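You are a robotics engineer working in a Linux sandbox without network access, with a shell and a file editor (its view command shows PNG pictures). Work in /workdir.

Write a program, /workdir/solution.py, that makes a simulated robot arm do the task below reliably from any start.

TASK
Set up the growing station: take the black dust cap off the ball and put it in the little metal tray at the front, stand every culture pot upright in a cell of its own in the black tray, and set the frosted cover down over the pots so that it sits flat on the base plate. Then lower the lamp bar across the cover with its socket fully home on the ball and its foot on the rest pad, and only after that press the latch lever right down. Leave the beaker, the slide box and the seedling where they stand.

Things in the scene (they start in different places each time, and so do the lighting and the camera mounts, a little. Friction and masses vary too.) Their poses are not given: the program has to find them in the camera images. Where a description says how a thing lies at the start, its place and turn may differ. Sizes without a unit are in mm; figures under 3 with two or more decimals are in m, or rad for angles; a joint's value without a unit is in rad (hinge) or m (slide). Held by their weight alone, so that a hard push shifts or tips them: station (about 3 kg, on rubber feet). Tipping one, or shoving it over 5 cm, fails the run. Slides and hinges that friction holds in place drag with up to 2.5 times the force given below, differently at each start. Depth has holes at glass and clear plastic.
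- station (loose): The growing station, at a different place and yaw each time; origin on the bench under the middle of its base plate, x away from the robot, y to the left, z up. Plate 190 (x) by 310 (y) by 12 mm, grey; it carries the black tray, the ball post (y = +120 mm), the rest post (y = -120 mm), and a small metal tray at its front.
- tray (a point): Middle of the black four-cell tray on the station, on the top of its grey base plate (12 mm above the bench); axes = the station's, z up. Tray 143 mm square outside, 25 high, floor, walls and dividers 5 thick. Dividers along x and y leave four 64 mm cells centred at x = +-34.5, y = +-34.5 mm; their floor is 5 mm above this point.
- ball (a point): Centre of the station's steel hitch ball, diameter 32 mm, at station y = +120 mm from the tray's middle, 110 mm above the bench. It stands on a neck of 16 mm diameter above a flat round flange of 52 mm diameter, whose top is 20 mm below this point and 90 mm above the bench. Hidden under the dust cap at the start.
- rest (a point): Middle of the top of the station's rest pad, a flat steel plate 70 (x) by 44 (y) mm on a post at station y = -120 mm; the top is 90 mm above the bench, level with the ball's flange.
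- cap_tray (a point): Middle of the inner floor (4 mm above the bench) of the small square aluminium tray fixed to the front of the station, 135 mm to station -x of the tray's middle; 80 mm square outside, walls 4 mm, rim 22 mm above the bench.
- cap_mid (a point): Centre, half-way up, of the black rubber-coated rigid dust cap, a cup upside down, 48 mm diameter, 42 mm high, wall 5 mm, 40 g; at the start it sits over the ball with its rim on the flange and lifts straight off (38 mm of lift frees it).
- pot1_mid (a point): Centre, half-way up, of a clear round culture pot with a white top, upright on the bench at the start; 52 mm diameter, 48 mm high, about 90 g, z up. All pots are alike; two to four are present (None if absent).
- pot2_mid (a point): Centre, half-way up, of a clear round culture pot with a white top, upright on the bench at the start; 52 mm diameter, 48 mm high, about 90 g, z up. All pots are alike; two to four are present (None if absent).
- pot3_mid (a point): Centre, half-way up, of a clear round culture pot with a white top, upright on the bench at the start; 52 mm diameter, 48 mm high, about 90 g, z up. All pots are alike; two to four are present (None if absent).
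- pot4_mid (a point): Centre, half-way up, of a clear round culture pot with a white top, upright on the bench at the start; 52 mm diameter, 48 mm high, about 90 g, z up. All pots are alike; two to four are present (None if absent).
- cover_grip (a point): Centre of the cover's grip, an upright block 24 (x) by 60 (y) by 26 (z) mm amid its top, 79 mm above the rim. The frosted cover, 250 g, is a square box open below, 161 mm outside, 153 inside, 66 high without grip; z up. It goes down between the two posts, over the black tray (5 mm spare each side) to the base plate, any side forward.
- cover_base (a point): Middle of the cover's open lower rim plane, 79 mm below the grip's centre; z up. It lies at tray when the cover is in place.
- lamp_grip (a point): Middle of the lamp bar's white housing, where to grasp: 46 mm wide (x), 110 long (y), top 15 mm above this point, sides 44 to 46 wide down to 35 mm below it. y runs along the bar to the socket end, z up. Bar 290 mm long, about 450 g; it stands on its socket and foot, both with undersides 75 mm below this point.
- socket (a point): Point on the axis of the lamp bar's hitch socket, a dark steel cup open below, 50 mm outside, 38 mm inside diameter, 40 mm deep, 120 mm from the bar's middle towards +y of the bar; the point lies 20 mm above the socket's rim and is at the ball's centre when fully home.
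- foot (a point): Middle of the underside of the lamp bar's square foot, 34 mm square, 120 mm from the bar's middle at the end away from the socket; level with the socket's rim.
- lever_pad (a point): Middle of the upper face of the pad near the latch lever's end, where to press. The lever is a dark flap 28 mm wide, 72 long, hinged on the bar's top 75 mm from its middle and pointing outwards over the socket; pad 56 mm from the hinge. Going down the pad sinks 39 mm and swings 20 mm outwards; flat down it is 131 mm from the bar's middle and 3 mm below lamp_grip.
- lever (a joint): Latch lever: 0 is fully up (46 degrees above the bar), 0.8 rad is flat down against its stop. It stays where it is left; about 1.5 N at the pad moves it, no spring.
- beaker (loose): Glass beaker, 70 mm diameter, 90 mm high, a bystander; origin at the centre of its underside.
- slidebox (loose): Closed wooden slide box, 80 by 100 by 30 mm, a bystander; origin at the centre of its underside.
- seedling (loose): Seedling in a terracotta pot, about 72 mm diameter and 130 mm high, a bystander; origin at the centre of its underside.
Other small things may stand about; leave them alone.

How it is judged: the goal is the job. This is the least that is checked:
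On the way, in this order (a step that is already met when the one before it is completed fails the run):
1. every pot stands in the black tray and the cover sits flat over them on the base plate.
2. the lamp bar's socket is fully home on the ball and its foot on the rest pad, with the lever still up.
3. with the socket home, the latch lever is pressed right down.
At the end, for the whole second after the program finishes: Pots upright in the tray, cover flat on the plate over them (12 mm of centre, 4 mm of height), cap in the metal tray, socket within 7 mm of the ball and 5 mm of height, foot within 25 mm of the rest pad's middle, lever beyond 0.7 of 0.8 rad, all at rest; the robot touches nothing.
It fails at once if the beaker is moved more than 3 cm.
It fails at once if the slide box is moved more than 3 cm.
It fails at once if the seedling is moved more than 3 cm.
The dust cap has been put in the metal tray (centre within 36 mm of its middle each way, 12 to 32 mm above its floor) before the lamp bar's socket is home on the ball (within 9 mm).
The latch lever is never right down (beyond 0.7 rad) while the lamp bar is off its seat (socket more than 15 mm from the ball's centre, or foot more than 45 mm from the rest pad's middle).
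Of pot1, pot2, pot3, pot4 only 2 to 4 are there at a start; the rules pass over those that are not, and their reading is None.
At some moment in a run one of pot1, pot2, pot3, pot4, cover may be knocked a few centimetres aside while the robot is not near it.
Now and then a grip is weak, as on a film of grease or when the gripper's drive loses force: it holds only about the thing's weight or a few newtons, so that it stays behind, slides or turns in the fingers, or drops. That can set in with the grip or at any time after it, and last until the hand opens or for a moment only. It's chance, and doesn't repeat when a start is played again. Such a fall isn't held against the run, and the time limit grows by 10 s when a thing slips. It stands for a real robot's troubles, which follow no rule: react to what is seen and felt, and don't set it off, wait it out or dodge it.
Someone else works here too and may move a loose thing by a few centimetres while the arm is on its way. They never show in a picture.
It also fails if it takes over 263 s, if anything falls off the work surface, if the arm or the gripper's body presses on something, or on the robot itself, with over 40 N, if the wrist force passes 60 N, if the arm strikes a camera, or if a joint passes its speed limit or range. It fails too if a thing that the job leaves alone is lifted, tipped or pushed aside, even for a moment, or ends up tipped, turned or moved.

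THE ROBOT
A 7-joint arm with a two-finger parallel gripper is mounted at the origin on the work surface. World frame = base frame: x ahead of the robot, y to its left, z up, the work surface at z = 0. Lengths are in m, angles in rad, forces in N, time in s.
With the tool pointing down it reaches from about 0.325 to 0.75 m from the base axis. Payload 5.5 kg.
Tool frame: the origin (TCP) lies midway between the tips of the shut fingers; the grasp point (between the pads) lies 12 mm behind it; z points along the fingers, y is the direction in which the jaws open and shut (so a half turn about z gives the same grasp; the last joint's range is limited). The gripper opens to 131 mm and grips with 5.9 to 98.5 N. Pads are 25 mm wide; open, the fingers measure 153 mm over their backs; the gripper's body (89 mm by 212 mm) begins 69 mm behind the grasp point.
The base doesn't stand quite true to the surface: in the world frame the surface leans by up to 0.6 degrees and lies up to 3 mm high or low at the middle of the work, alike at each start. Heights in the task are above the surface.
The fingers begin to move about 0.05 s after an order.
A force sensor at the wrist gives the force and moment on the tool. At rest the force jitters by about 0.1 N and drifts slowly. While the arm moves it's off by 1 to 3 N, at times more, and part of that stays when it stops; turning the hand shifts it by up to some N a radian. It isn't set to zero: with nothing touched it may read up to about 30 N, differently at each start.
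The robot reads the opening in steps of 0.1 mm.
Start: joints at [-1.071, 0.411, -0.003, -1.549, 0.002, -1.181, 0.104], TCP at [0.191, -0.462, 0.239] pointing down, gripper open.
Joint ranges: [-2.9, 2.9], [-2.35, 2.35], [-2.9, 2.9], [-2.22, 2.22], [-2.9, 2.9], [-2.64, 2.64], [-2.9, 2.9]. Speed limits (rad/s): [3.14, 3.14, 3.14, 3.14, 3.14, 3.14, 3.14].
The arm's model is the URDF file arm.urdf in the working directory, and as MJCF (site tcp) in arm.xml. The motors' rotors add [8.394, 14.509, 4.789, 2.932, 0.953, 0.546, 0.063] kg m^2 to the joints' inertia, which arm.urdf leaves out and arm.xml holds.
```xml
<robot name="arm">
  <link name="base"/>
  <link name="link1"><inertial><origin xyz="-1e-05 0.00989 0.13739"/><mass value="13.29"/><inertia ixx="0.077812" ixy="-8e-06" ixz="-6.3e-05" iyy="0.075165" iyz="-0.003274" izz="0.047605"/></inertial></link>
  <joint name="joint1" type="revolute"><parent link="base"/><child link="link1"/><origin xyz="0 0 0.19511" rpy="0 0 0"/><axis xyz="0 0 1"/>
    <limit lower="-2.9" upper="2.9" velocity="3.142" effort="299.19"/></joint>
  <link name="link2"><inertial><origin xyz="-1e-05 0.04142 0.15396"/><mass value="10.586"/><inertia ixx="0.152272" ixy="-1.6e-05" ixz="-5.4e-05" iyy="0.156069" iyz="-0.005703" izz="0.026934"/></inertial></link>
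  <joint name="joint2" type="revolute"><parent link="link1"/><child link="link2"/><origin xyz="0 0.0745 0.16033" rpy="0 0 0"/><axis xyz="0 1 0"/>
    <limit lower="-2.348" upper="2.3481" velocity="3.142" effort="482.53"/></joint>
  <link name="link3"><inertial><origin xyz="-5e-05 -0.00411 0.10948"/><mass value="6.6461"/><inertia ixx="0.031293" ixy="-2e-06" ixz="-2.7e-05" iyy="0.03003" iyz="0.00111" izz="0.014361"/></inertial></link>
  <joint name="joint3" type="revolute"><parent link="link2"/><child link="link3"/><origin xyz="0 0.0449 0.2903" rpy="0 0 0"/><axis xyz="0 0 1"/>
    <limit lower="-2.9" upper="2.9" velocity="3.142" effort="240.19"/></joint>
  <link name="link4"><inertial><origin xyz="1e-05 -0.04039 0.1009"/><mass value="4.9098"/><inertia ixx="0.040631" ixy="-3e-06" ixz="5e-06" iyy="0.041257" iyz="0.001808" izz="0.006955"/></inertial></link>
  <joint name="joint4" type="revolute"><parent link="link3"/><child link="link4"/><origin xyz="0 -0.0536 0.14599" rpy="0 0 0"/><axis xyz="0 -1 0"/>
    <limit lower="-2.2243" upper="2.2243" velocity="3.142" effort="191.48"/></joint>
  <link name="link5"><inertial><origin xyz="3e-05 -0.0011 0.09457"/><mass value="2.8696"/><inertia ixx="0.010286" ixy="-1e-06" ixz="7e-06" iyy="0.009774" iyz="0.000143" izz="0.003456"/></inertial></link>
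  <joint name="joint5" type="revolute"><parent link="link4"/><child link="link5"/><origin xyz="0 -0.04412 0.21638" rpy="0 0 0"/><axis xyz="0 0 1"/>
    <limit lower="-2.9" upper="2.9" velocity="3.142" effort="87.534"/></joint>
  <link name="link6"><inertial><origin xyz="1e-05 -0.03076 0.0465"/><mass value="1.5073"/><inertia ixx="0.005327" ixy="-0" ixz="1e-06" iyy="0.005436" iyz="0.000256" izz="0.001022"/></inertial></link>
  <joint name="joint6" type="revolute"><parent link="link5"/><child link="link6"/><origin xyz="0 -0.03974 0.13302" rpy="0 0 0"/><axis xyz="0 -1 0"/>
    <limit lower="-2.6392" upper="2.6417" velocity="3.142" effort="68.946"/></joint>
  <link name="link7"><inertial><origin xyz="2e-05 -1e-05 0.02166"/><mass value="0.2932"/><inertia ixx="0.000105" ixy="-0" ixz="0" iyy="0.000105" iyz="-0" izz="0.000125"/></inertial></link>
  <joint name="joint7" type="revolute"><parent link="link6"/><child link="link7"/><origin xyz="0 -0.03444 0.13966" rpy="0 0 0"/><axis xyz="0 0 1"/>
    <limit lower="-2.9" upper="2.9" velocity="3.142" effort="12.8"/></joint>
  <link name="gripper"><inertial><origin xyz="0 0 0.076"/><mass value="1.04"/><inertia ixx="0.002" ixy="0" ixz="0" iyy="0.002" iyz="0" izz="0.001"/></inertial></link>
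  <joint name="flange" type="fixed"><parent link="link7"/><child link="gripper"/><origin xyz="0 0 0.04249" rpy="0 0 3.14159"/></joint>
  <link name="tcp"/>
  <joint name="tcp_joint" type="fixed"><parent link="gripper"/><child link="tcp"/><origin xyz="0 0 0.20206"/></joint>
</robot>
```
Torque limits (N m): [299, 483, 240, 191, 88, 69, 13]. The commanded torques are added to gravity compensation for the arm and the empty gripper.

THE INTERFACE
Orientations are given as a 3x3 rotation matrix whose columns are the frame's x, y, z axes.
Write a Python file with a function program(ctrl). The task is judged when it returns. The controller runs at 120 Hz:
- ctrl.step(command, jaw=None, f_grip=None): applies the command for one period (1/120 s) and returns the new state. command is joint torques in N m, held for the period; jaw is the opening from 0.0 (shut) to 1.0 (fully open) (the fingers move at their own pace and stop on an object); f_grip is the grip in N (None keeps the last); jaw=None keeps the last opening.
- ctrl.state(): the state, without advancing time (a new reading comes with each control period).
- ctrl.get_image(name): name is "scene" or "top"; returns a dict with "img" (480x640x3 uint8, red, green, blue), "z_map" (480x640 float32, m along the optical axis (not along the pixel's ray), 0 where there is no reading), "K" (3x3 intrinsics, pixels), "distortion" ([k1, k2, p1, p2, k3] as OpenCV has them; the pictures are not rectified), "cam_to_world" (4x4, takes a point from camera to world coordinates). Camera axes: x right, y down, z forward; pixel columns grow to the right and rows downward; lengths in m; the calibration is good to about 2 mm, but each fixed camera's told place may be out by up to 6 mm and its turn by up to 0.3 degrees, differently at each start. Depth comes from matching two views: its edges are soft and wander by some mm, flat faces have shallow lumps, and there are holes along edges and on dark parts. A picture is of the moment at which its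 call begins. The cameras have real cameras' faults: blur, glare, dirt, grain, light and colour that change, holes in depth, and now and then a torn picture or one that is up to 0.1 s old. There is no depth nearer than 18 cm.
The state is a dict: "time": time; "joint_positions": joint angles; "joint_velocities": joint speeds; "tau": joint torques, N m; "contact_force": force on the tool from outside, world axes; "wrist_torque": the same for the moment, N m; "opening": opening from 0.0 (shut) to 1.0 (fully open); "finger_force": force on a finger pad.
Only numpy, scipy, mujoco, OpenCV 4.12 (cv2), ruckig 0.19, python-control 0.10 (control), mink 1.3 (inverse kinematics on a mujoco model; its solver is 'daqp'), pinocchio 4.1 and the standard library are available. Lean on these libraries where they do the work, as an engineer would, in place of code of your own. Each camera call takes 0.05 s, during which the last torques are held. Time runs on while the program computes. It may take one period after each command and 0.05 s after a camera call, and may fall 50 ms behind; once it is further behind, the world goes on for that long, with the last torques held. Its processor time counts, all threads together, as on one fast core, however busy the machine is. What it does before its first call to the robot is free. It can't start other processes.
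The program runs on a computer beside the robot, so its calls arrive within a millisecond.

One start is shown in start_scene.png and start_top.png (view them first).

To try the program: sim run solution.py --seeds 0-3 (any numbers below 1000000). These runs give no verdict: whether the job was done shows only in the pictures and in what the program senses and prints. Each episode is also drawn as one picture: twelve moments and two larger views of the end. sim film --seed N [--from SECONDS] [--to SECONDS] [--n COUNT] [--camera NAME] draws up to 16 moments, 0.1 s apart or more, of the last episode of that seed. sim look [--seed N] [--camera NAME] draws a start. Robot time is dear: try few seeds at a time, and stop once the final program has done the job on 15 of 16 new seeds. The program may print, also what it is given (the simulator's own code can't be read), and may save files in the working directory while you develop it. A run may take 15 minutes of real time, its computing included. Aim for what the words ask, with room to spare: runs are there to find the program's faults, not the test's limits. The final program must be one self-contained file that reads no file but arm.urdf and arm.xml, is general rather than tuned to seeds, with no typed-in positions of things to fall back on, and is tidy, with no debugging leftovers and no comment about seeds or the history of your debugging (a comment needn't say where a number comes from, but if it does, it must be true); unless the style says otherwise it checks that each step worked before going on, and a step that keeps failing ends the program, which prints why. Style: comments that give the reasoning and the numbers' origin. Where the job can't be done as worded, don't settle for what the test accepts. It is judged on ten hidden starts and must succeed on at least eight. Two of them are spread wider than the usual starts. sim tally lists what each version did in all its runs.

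```bash
cd /workdir; ls -la; cat arm.xml; sim --help; nproc
```

View /workdir/start_scene.png

View /workdir/start_top.png

```text
total 808
drwxr-xr-x  3 agent agent   4096 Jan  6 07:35 .
drwxr-xr-x 23 root  root    4096 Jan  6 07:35 ..
-rw-r--r--  1 agent agent   3505 Jan  1  1970 arm.urdf
-rw-r--r--  1 agent agent   2440 Jan  1  1970 arm.xml
drwxr-xr-x  2 agent agent   4096 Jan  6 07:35 pics
-rw-r--r--  1 agent agent 391867 Jan  1  1970 start_scene.png
-rw-r--r--  1 agent agent 412398 Jan  1  1970 start_top.png
<mujoco model="arm">
  <compiler angle="radian" eulerseq="XYZ"/>
  <worldbody>
    <body name="link1" pos="0 0 0.19511" euler="0 0 0">
      <joint name="joint1" axis="0 0 1" range="-2.9 2.9" armature="8.39"/>
      <inertial pos="-1e-05 0.00989 0.13739" mass="13.29" fullinertia="0.077812 0.075165 0.047605 -8e-06 -6.3e-05 -0.003274"/>
      <body name="link2" pos="0 0.0745 0.16033" euler="0 0 0">
        <joint name="joint2" axis="0 1 0" range="-2.348 2.3481" armature="14.5"/>
        <inertial pos="-1e-05 0.04142 0.15396" mass="10.586" fullinertia="0.152272 0.156069 0.026934 -1.6e-05 -5.4e-05 -0.005703"/>
        <body name="link3" pos="0 0.0449 0.2903" euler="0 0 0">
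          <joint name="joint3" axis="0 0 1" range="-2.9 2.9" armature="4.79"/>
          <inertial pos="-5e-05 -0.00411 0.10948" mass="6.6461" fullinertia="0.031293 0.03003 0.014361 -2e-06 -2.7e-05 0.00111"/>
          <body name="link4" pos="0 -0.0536 0.14599" euler="0 0 0">
            <joint name="joint4" axis="0 -1 0" range="-2.2243 2.2243" armature="2.93"/>
            <inertial pos="1e-05 -0.04039 0.1009" mass="4.9098" fullinertia="0.040631 0.041257 0.006955 -3e-06 5e-06 0.001808"/>
            <body name="link5" pos="0 -0.04412 0.21638" euler="0 0 0">
              <joint name="joint5" axis="0 0 1" range="-2.9 2.9" armature="0.953"/>
              <inertial pos="3e-05 -0.0011 0.09457" mass="2.8696" fullinertia="0.010286 0.009774 0.003456 -1e-06 7e-06 0.000143"/>
              <body name="link6" pos="0 -0.03974 0.13302" euler="0 0 0">
                <joint name="joint6" axis="0 -1 0" range="-2.6392 2.6417" armature="0.546"/>
                <inertial pos="1e-05 -0.03076 0.0465" mass="1.5073" fullinertia="0.005327 0.005436 0.001022 -0 1e-06 0.000256"/>
                <body name="link7" pos="0 -0.03444 0.13966" euler="0 0 0">
                  <joint name="joint7" axis="0 0 1" range="-2.9 2.9" armature="0.0627"/>
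                  <inertial pos="2e-05 -1e-05 0.02166" mass="0.2932" fullinertia="0.000105 0.000105 0.000125 -0 0 -0"/>
                  <body name="gripper" pos="0 0 0.04249" euler="0 0 3.14159">
                    <inertial pos="0 0 0.076" mass="1.04" diaginertia="0.002 0.002 0.001"/>
                    <site name="tcp" pos="0 0 0.20206"/>
                  </body>
                </body>
              </body>
            </body>
          </body>
        </body>
      </body>
    </body>
  </worldbody>
</mujoco>usage: sim [-h] {run,look,film,tally} ...

positional arguments:
  {run,look,film,tally}

options:
  -h, --help            show this help message and exit
4
```

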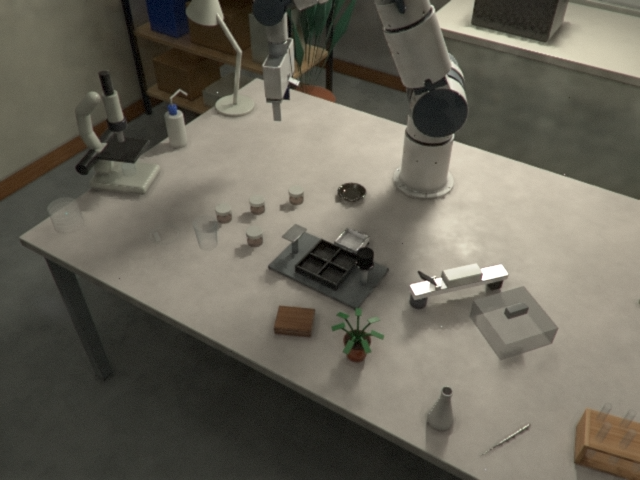

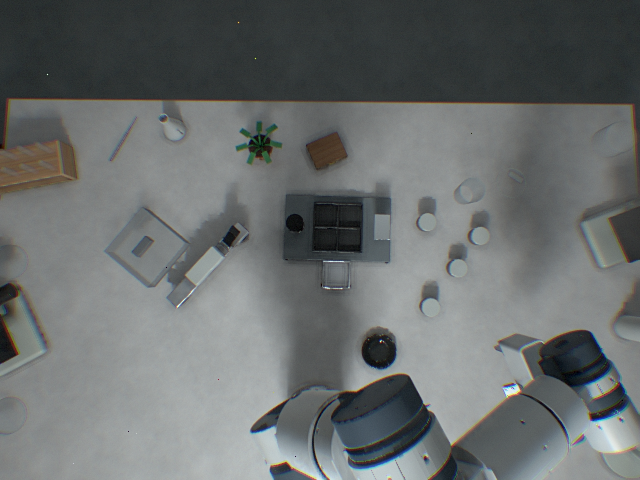

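```bash
cd /workdir; sim run --help; sim look --help; sim film --help; sim tally --help; ls pics; python3 -c "import matplotlib; print(matplotlib.__version__)"; python3 -V; pip list 2>/dev/null
```

```text
usage: sim run [-h] [--seeds SEEDS] [--film] program

positional arguments:
  program

options:
  -h, --help     show this help message and exit
  --seeds SEEDS
  --film
usage: sim look [-h] [--seed SEED] [--camera CAMERA]

options:
  -h, --help       show this help message and exit
  --seed SEED
  --camera CAMERA
usage: sim film [-h] [--seed SEED] [--from START] [--to STOP] [--n N]
                [--camera CAMERA]

options:
  -h, --help       show this help message and exit
  --seed SEED
  --from START
  --to STOP
  --n N
  --camera CAMERA
usage: sim tally [-h] [program]

positional arguments:
  program

options:
  -h, --help  show this help message and exit
3.11.2
Python 3.13.15
```

```bash
cd /workdir; mkdir -p data; cat > cap.py <<'E'
import numpy as np, pickle, time, os
def program(ctrl):
    s=ctrl.state(); q0=np.array(s['joint_positions'])
    print(s)
    kp=np.array([600,800,400,300,100,60,8.]); kd=np.array([120,180,70,50,15,9,1.])
    def hold(n):
        for i in range(n):
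            s=ctrl.state()
            ctrl.step(kp*(q0-s['joint_positions'])-kd*np.array(s['joint_velocities']))
    out={'top':[],'scene':[]}
    for i in range(4):
        for c in out:
            hold(6); out[c].append(ctrl.get_image(c))
    print(ctrl.state())
    for c in out: print(c,out[c][0]['K'],out[c][0]['distortion'],out[c][0]['cam_to_world'])
    pickle.dump(out,open('data/cap_%d.pkl'%int(time.time()*1000),'wb'))
E
time sim run cap.py --seeds 0-1; ls data pics
```

```text
seed 0: ran (2.1 s)
  peaks (forces smoothed over 0.04 s; joint_speed as a share of its limit): {'wrist_N': 0.71, 'joint_speed': 0.02}
  printed:
    {'time': 0.0, 'joint_positions': array([-1.07147843,  0.41772707, -0.00214049, -1.55531194,  0.00269788,
           -1.18107794,  0.10393228]), 'joint_velocities': array([-9.16293062e-04, -3.79829788e-04, -7.54976614e-04, -3.01548524e-05,
            4.29736881e-04,  1.40342640e-03,  1.39501110e-04]), 'tau': array([  0.30725114, -55.33511611,  -4.95744176,  20.55958156,
            -1.86536888,  -0.08028146,   0.06836238]), 'contact_force': array([ 3.12175898,  5.82437578, -9.74462458]), 'wrist_torque': array([ 0.18222656, -0.01612005,  0.04695503]), 'finger_force': 0.0, 'opening': 0.9999847444698703}
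    {'time': 0.8, 'joint_positions': array([-1.07144511,  0.41776034, -0.00217431, -1.55535988,  0.00270474,
           -1.1810375 ,  0.10388308]), 'joint_velocities': array([ 1.47533790e-04,  4.18570911e-04,  2.68526456e-04, -4.63651076e-05,
            1.16676309e-04, -7.15813934e-04, -3.03690568e-05]), 'tau': array([ 4.92336486e-01, -5.72948553e+01, -4.95381213e+00,  2.13186081e+01,
           -1.86027430e+00, -1.78483716e-01, -4.43558454e-02]), 'contact_force': array([ 3.00827502,  5.71417336, -9.73765301]), 'wrist_torque': array([ 0.18128253, -0.01915128,  0.04563326]), 'finger_force': 0.0, 'opening': 0.9999847444698703}
    top [[489.59   0.   316.41]
     [  0.   489.59 217.19]
     [  0.     0.     1.  ]] [0. 0. 0. 0. 0.] [[-0.00733051 -0.99253768  0.12171777  0.4290268 ]
     [-0.99993162  0.00616657 -0.00993656  0.00622313]
     [ 0.00911183 -0.12178229 -0.99251501  1.4015259 ]
     [ 0.          0.          0.          1.        ]]
    scene [[603.46666667   0.         337.5       ]
     [  0.         603.46666667 254.56666667]
     [  0.           0.           1.        ]] [-0.0103  0.      0.      0.      0.    ] [[-4.84725271e-01  6.12664281e-01 -6.24246658e-01  1.65207345e+00]
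     [ 8.74665452e-01  3.40609509e-01 -3.44884776e-01  6.08209557e-01]
     [ 1.32576468e-03 -7.13181352e-01 -7.00978317e-01  1.29566705e+00]
     [ 0.00000000e+00  0.00000000e+00  0.00000000e+00  1.00000000e+00]]
seed 1: ran (2.1 s)
  peaks (forces smoothed over 0.04 s; joint_speed as a share of its limit): {'wrist_N': 0.71, 'joint_speed': 0.02}
  printed:
    {'time': 0.0, 'joint_positions': array([-1.07145737,  0.41774637, -0.00216987, -1.55533291,  0.00270384,
           -1.18102222,  0.10389064]), 'joint_velocities': array([-7.83189983e-04, -4.17956242e-05,  9.81611564e-04,  7.57276435e-04,
            5.43993461e-04,  7.12517505e-04,  4.00274303e-04]), 'tau': array([ 3.17209750e-01, -5.52610146e+01, -4.92181846e+00,  2.06477911e+01,
           -1.79936019e+00, -5.18212885e-02,  6.72021449e-02]), 'contact_force': array([ 0.81881968, -5.67777986, -2.51616213]), 'wrist_torque': array([ 0.01471024, -0.0077866 ,  0.00634398]), 'finger_force': 0.0, 'opening': 0.9999847444698703}
    {'time': 0.8, 'joint_positions': array([-1.07147083,  0.41779761, -0.00219081, -1.55534916,  0.0027093 ,
           -1.18103477,  0.10389393]), 'joint_velocities': array([-3.75689314e-05, -3.93608337e-04,  7.44366049e-04, -6.88671438e-05,
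           -3.47825199e-04,  7.81900957e-04, -4.21050632e-04]), 'tau': array([ 3.65789414e-01, -5.72931301e+01, -4.94837198e+00,  2.13599173e+01,
           -1.87195682e+00, -8.52947881e-02, -4.47965625e-02]), 'contact_force': array([ 0.81839548, -5.5884132 , -2.5759444 ]), 'wrist_torque': array([ 0.00764424,  0.0007225 , -0.00384604]), 'finger_force': 0.0, 'opening': 0.9999847444698703}
    top [[489.59   0.   316.41]
     [  0.   489.59 217.19]
     [  0.     0.     1.  ]] [0. 0. 0. 0. 0.] [[-0.02003062 -0.99137892  0.12948594  0.41153408]
     [-0.99979239  0.01937791 -0.00629888  0.01695753]
     [ 0.00373541 -0.12958522 -0.99156125  1.42251436]
     [ 0.          0.          0.          1.        ]]
    scene [[603.46666667   0.         337.5       ]
     [  0.         603.46666667 254.56666667]
     [  0.           0.           1.        ]] [-0.0103  0.      0.      0.      0.    ] [[-4.66604804e-01  6.16385083e-01 -6.34310166e-01  1.65484263e+00]
     [ 8.84465887e-01  3.25363189e-01 -3.34453122e-01  5.86500997e-01]
     [ 2.29263023e-04 -7.17083137e-01 -6.96987606e-01  1.25745671e+00]
     [ 0.00000000e+00  0.00000000e+00  0.00000000e+00  1.00000000e+00]]
seed 0 drawn, picture: /workdir/pics/film_2_0.png
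seed 1 drawn, picture: /workdir/pics/film_2_1.png
2 run
data:
cap_1799220977913.pkl
cap_1799220977914.pkl

pics:
film_2_0.png
film_2_1.png

real	0m7.670s
user	0m0.021s
sys	0m0.004s
```

```bash
cd /workdir; cat > viz.py <<'E'
import numpy as np,cv2,pickle,glob,sys
def pts(im):
    K=im['K'];z=im['z_map'];v,u=np.mgrid[:480,:640]
    n=cv2.undistortPoints(np.stack([u,v],-1).reshape(-1,1,2).astype(np.float64),K,np.array(im['distortion'])).reshape(480,640,2)
    p=np.dstack([n*z[...,None],z]);T=im['cam_to_world']
    return p@T[:3,:3].T+T[:3,3]
if __name__=='__main__':
  fs=sorted(glob.glob('data/cap_*'))
  d=pickle.load(open(fs[int(sys.argv[1])],'rb'))
  for c,box in (('top',(80,100,520,370)),('scene',(160,160,600,400))):
    im=d[c][0];P=pts(im);h=P[...,2]
    col=cv2.applyColorMap(np.clip((h+.01)/.14*255,0,255).astype(np.uint8),cv2.COLORMAP_TURBO);col[im['z_map']==0]=0
    x0,y0,x1,y1=box
    o=np.vstack([im['img'][y0:y1,x0:x1,::-1],col[y0:y1,x0:x1]])
    cv2.imwrite(f'v_{c}.png',cv2.resize(o,None,fx=3,fy=3,interpolation=cv2.INTER_NEAREST))
E
python3 viz.py 0
```

View /workdir/v_top.png

View /workdir/v_scene.png

View /workdir/pics/film_2_1.png

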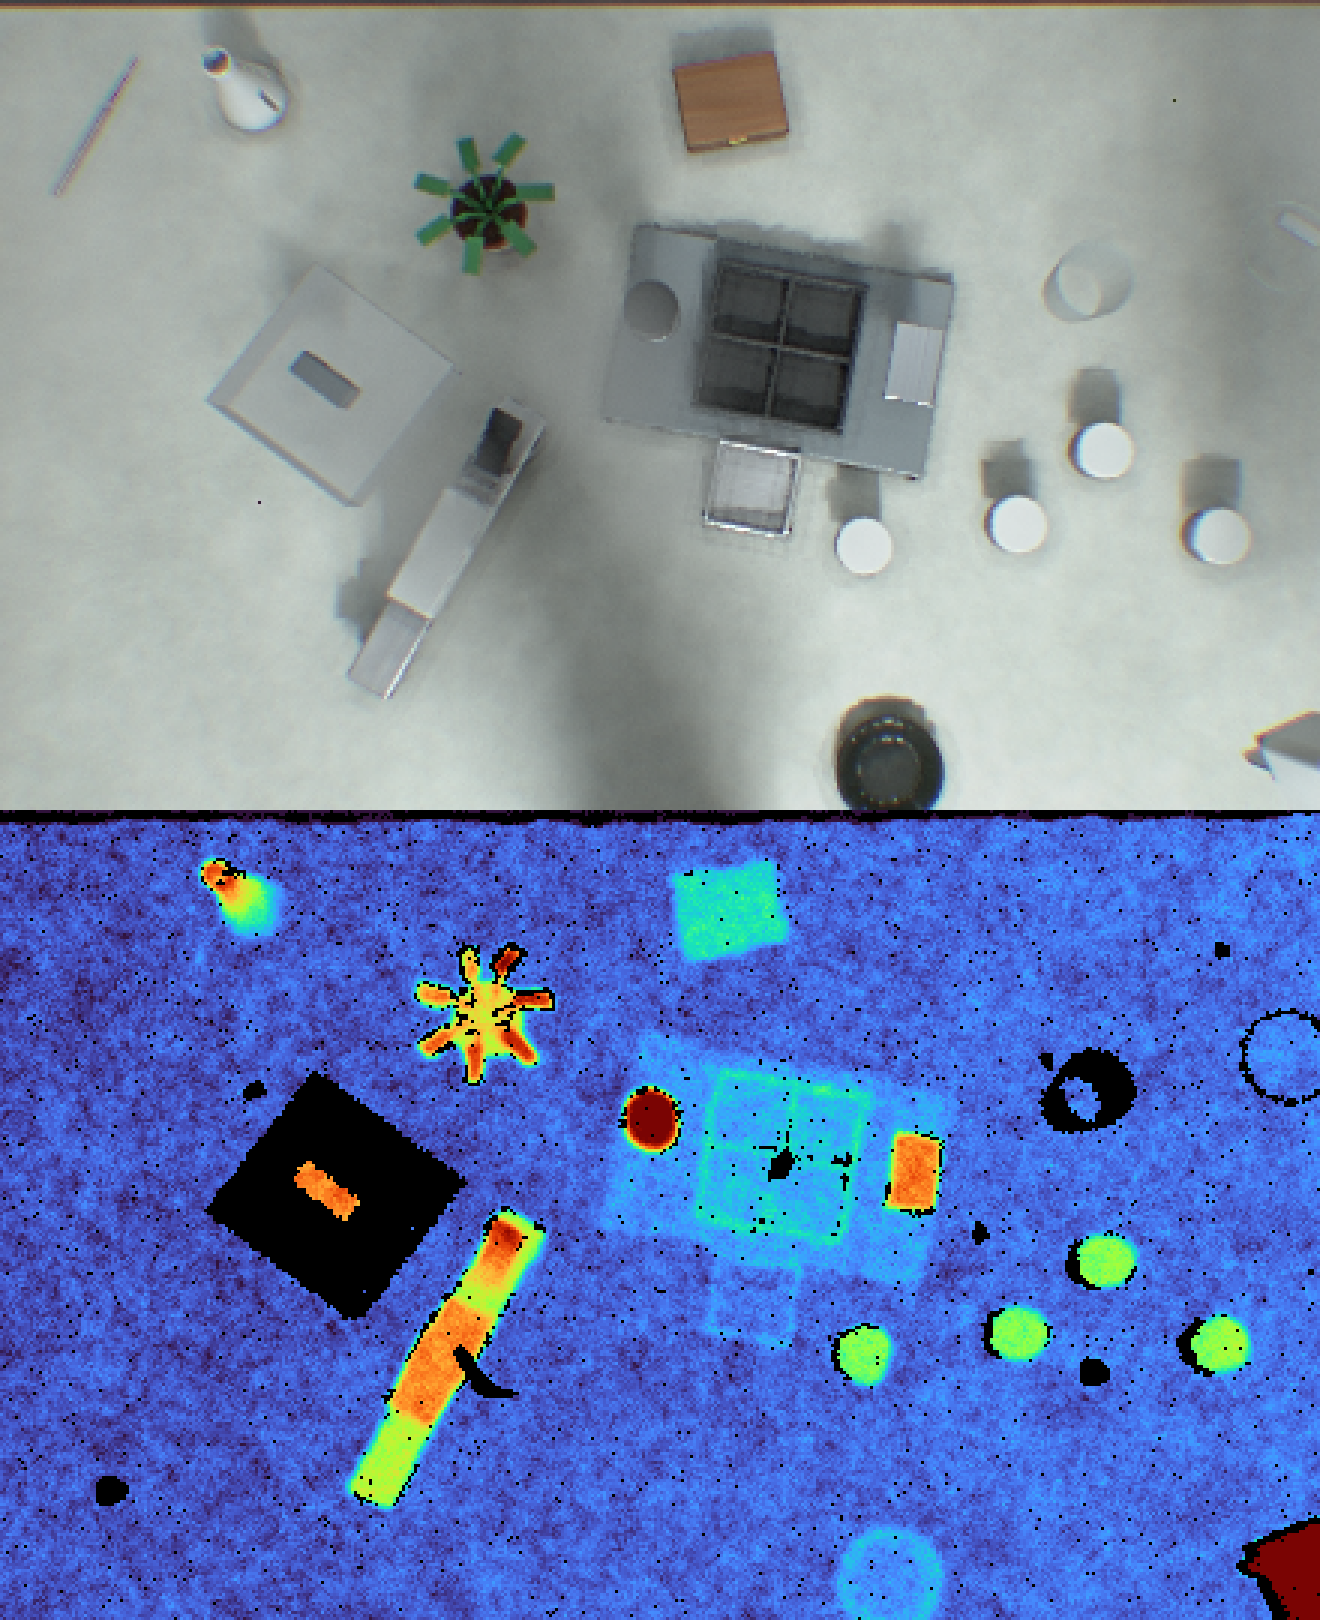

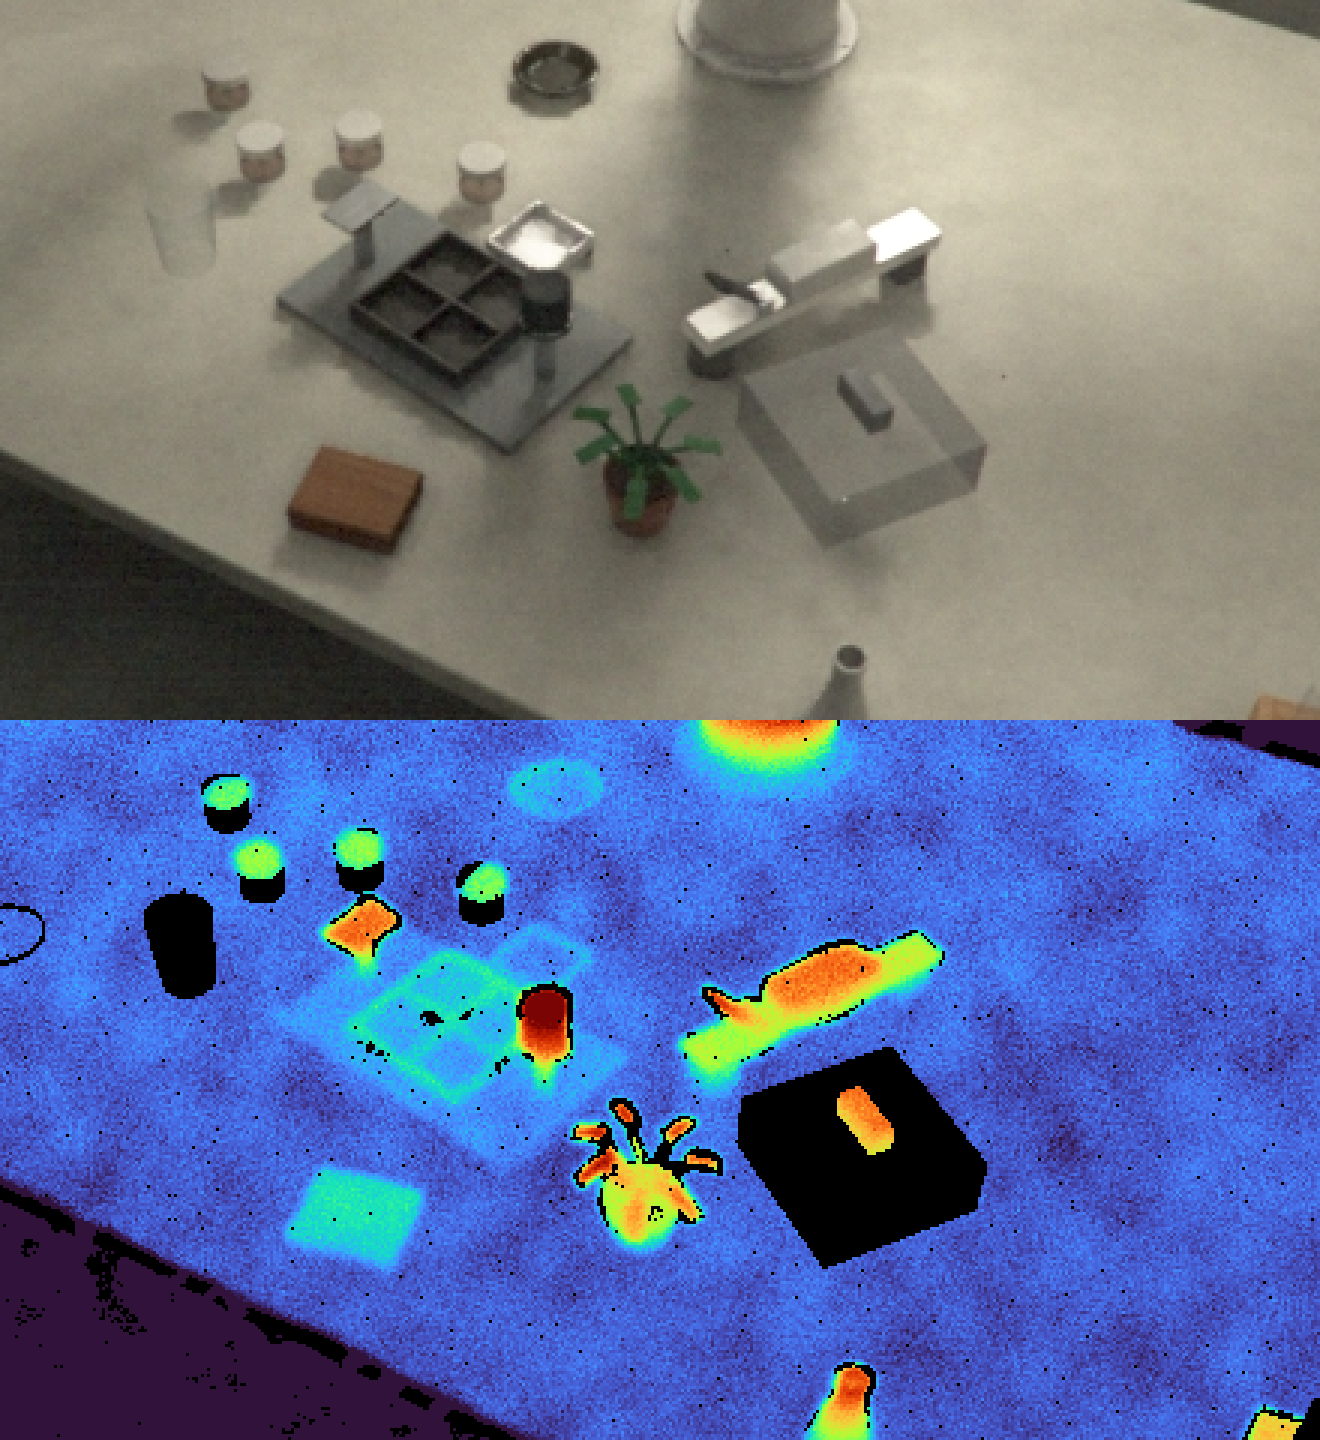

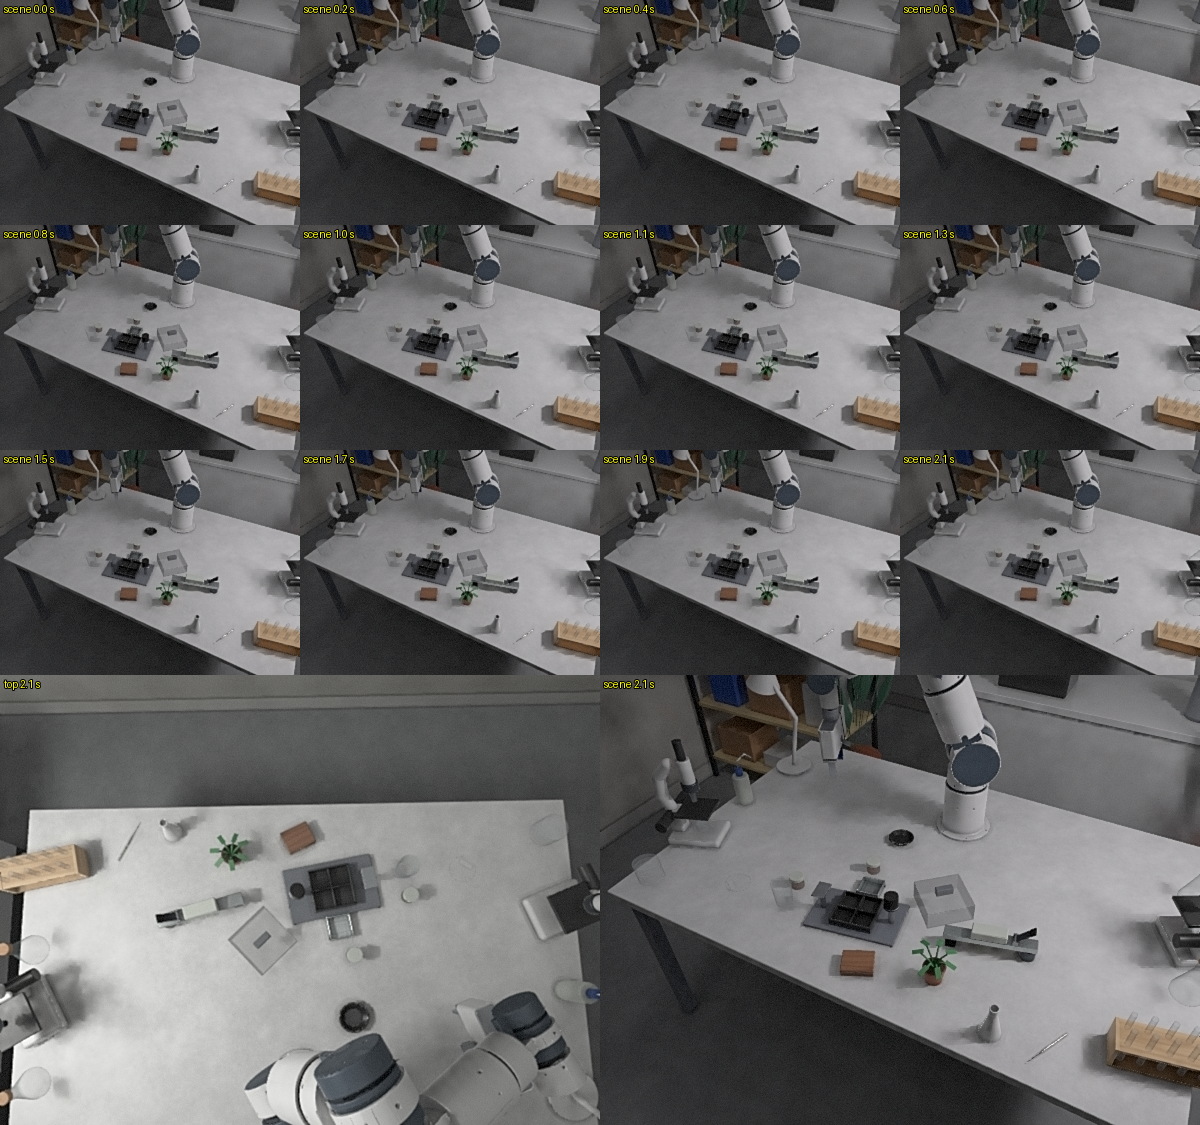

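```bash
cd /workdir; sed -i '/print/d' cap.py; sed -i "s/'data\/cap_%d.pkl'%int(time.time()\*1000)/'data\/cap_%d_%d.pkl'%(int(time.time()*1000),int(abs(s['contact_force'][0])*1e4))/" cap.py; sim run cap.py --seeds 2-11 | tail -3; ls data
cat > an.py <<'E'
from viz import *
import mujoco
m=mujoco.MjModel.from_xml_path('arm.xml');d=mujoco.MjData(m)
for q in ([-1.071, 0.411, -0.003, -1.549, 0.002, -1.181, 0.104],[-1.07147843,  0.41772707, -0.00214049, -1.55531194,  0.00269788,-1.18107794,  0.10393228]):
    d.qpos[:]=q;mujoco.mj_forward(m,d);print(d.site_xpos,d.site_xmat.round(3),d.qfrc_bias)
fs=sorted(glob.glob('data/cap_*'));ims=[]
for f in fs:
    D=pickle.load(open(f,'rb'))
    ims.append(D['top'][0]['img'][70:400,90:560,::-1])
    for c in D:
        P=pts(D[c][0]);ok=(P[...,0]>.2)&(P[...,0]<.8)&(abs(P[...,1])<.55)&(abs(P[...,2])<.025)&(D[c][0]['z_map']>0)
        p=P[ok];A=np.c_[p[:,0]-.5,p[:,1],np.ones(len(p))];w=np.ones(len(p),bool)
        for i in range(5):
            co=np.linalg.lstsq(A[w],p[w,2],rcond=None)[0];r=p[:,2]-A@co;w=abs(r)<2.2*r[w].std()
        dz=(D[c][0]['z_map']-D[c][1]['z_map']);k=ok&(D[c][1]['z_map']>0)
        print(c,(co*1000).round(1),'sd',r[w].std().round(4),'temporal',(1.48*np.median(abs(dz[k]))/1.414).round(4),D[c][0]['cam_to_world'][:3,3].round(2))
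cv2.imwrite('v.png',np.vstack([np.hstack(ims[i:i+3]) for i in range(0,12,3)]))
E
python3 an.py
```

View /workdir/v.png

```text
seed 10 drawn, picture: /workdir/pics/film_12_10.png
seed 11 drawn, picture: /workdir/pics/film_12_11.png
10 run
cap_1799220977913.pkl
cap_1799220977914.pkl
cap_1799221052552_70368.pkl
cap_1799221052583_2349.pkl
cap_1799221052626_12597.pkl
cap_1799221053010_27872.pkl
cap_1799221059864_29677.pkl
cap_1799221059881_16516.pkl
cap_1799221060172_1619.pkl
cap_1799221060510_30189.pkl
cap_1799221065768_45887.pkl
cap_1799221065772_20424.pkl
[[ 0.19154035 -0.46199279  0.23867564]] [[ 0.382 -0.924  0.001 -0.924 -0.382 -0.     0.001 -0.001 -1.   ]] [ 0.00000000e+00 -5.65265404e+01 -4.94614313e+00  2.16032006e+01
 -1.88850076e+00  2.04234613e-03  2.57847657e-08]
[[ 0.19000835 -0.45825047  0.23321681]] [[ 0.382 -0.924 -0.005 -0.924 -0.382  0.012 -0.013 -0.    -1.   ]] [ 0.00000000e+00 -5.69075897e+01 -5.01271082e+00  2.14355675e+01
 -1.87485543e+00 -4.76136245e-02  3.80701155e-07]
top [-0.6 -6.4  6.2] sd 0.0037 temporal 0.0039 [0.43 0.01 1.4 ]
scene [-3.6 -5.3  6.9] sd 0.0039 temporal 0.0049 [1.65 0.61 1.3 ]
top [-1.6 -2.9 -1.3] sd 0.0039 temporal 0.0041 [0.41 0.02 1.42]
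scene [ 1.1 -5.7 -9.5] sd 0.0035 temporal 0.0048 [1.65 0.59 1.26]
top [-1.5 -7.3 -7.1] sd 0.0038 temporal 0.0041 [0.41 0.   1.43]
scene [-3.5 -5.9  4.7] sd 0.0038 temporal 0.005 [1.67 0.62 1.28]
top [ 2.6 -8.  -0.8] sd 0.0039 temporal 0.004 [0.42 0.03 1.43]
scene [-0.7 -2.7 -6. ] sd 0.0039 temporal 0.005 [1.67 0.61 1.28]
top [ 0.1 -7.9 -0.3] sd 0.0039 temporal 0.004 [0.42 0.03 1.41]
scene [ -4.7 -10.9   5.6] sd 0.0037 temporal 0.0048 [1.66 0.6  1.28]
top [ -0.3 -10.7   5.1] sd 0.0038 temporal 0.004 [0.44 0.02 1.43]
scene [ 2.  -9.8 -1.3] sd 0.0036 temporal 0.005 [1.67 0.6  1.28]
top [  1.  -11.9  -0.4] sd 0.0038 temporal 0.004 [0.45 0.   1.42]
scene [ 1.2 -7.6  0.3] sd 0.0036 temporal 0.0049 [1.65 0.6  1.29]
top [ 4.4 -8.1 -2.3] sd 0.0038 temporal 0.004 [0.41 0.01 1.41]
scene [-2.7 -6.2  2.1] sd 0.0035 temporal 0.0047 [1.65 0.59 1.26]
top [ 0.  -7.8  3. ] sd 0.0038 temporal 0.004 [0.44 0.03 1.42]
scene [  2.1 -11.4  -4.9] sd 0.0037 temporal 0.0049 [1.69 0.61 1.26]
top [ 1.9 -9.2 -1.7] sd 0.004 temporal 0.0041 [0.42 0.02 1.43]
scene [ 0.9 -2.4 -7.8] sd 0.0036 temporal 0.0049 [1.66 0.62 1.27]
top [-3.4 -8.6  1.9] sd 0.004 temporal 0.0041 [0.42 0.01 1.43]
scene [-4.5 -9.5  1.2] sd 0.0036 temporal 0.0049 [1.65 0.62 1.28]
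top [-1.8 -4.4 -4.2] sd 0.0039 temporal 0.0041 [0.45 0.01 1.43]
scene [ 4.7 -6.6 -7. ] sd 0.0037 temporal 0.0049 [1.66 0.61 1.28]
```

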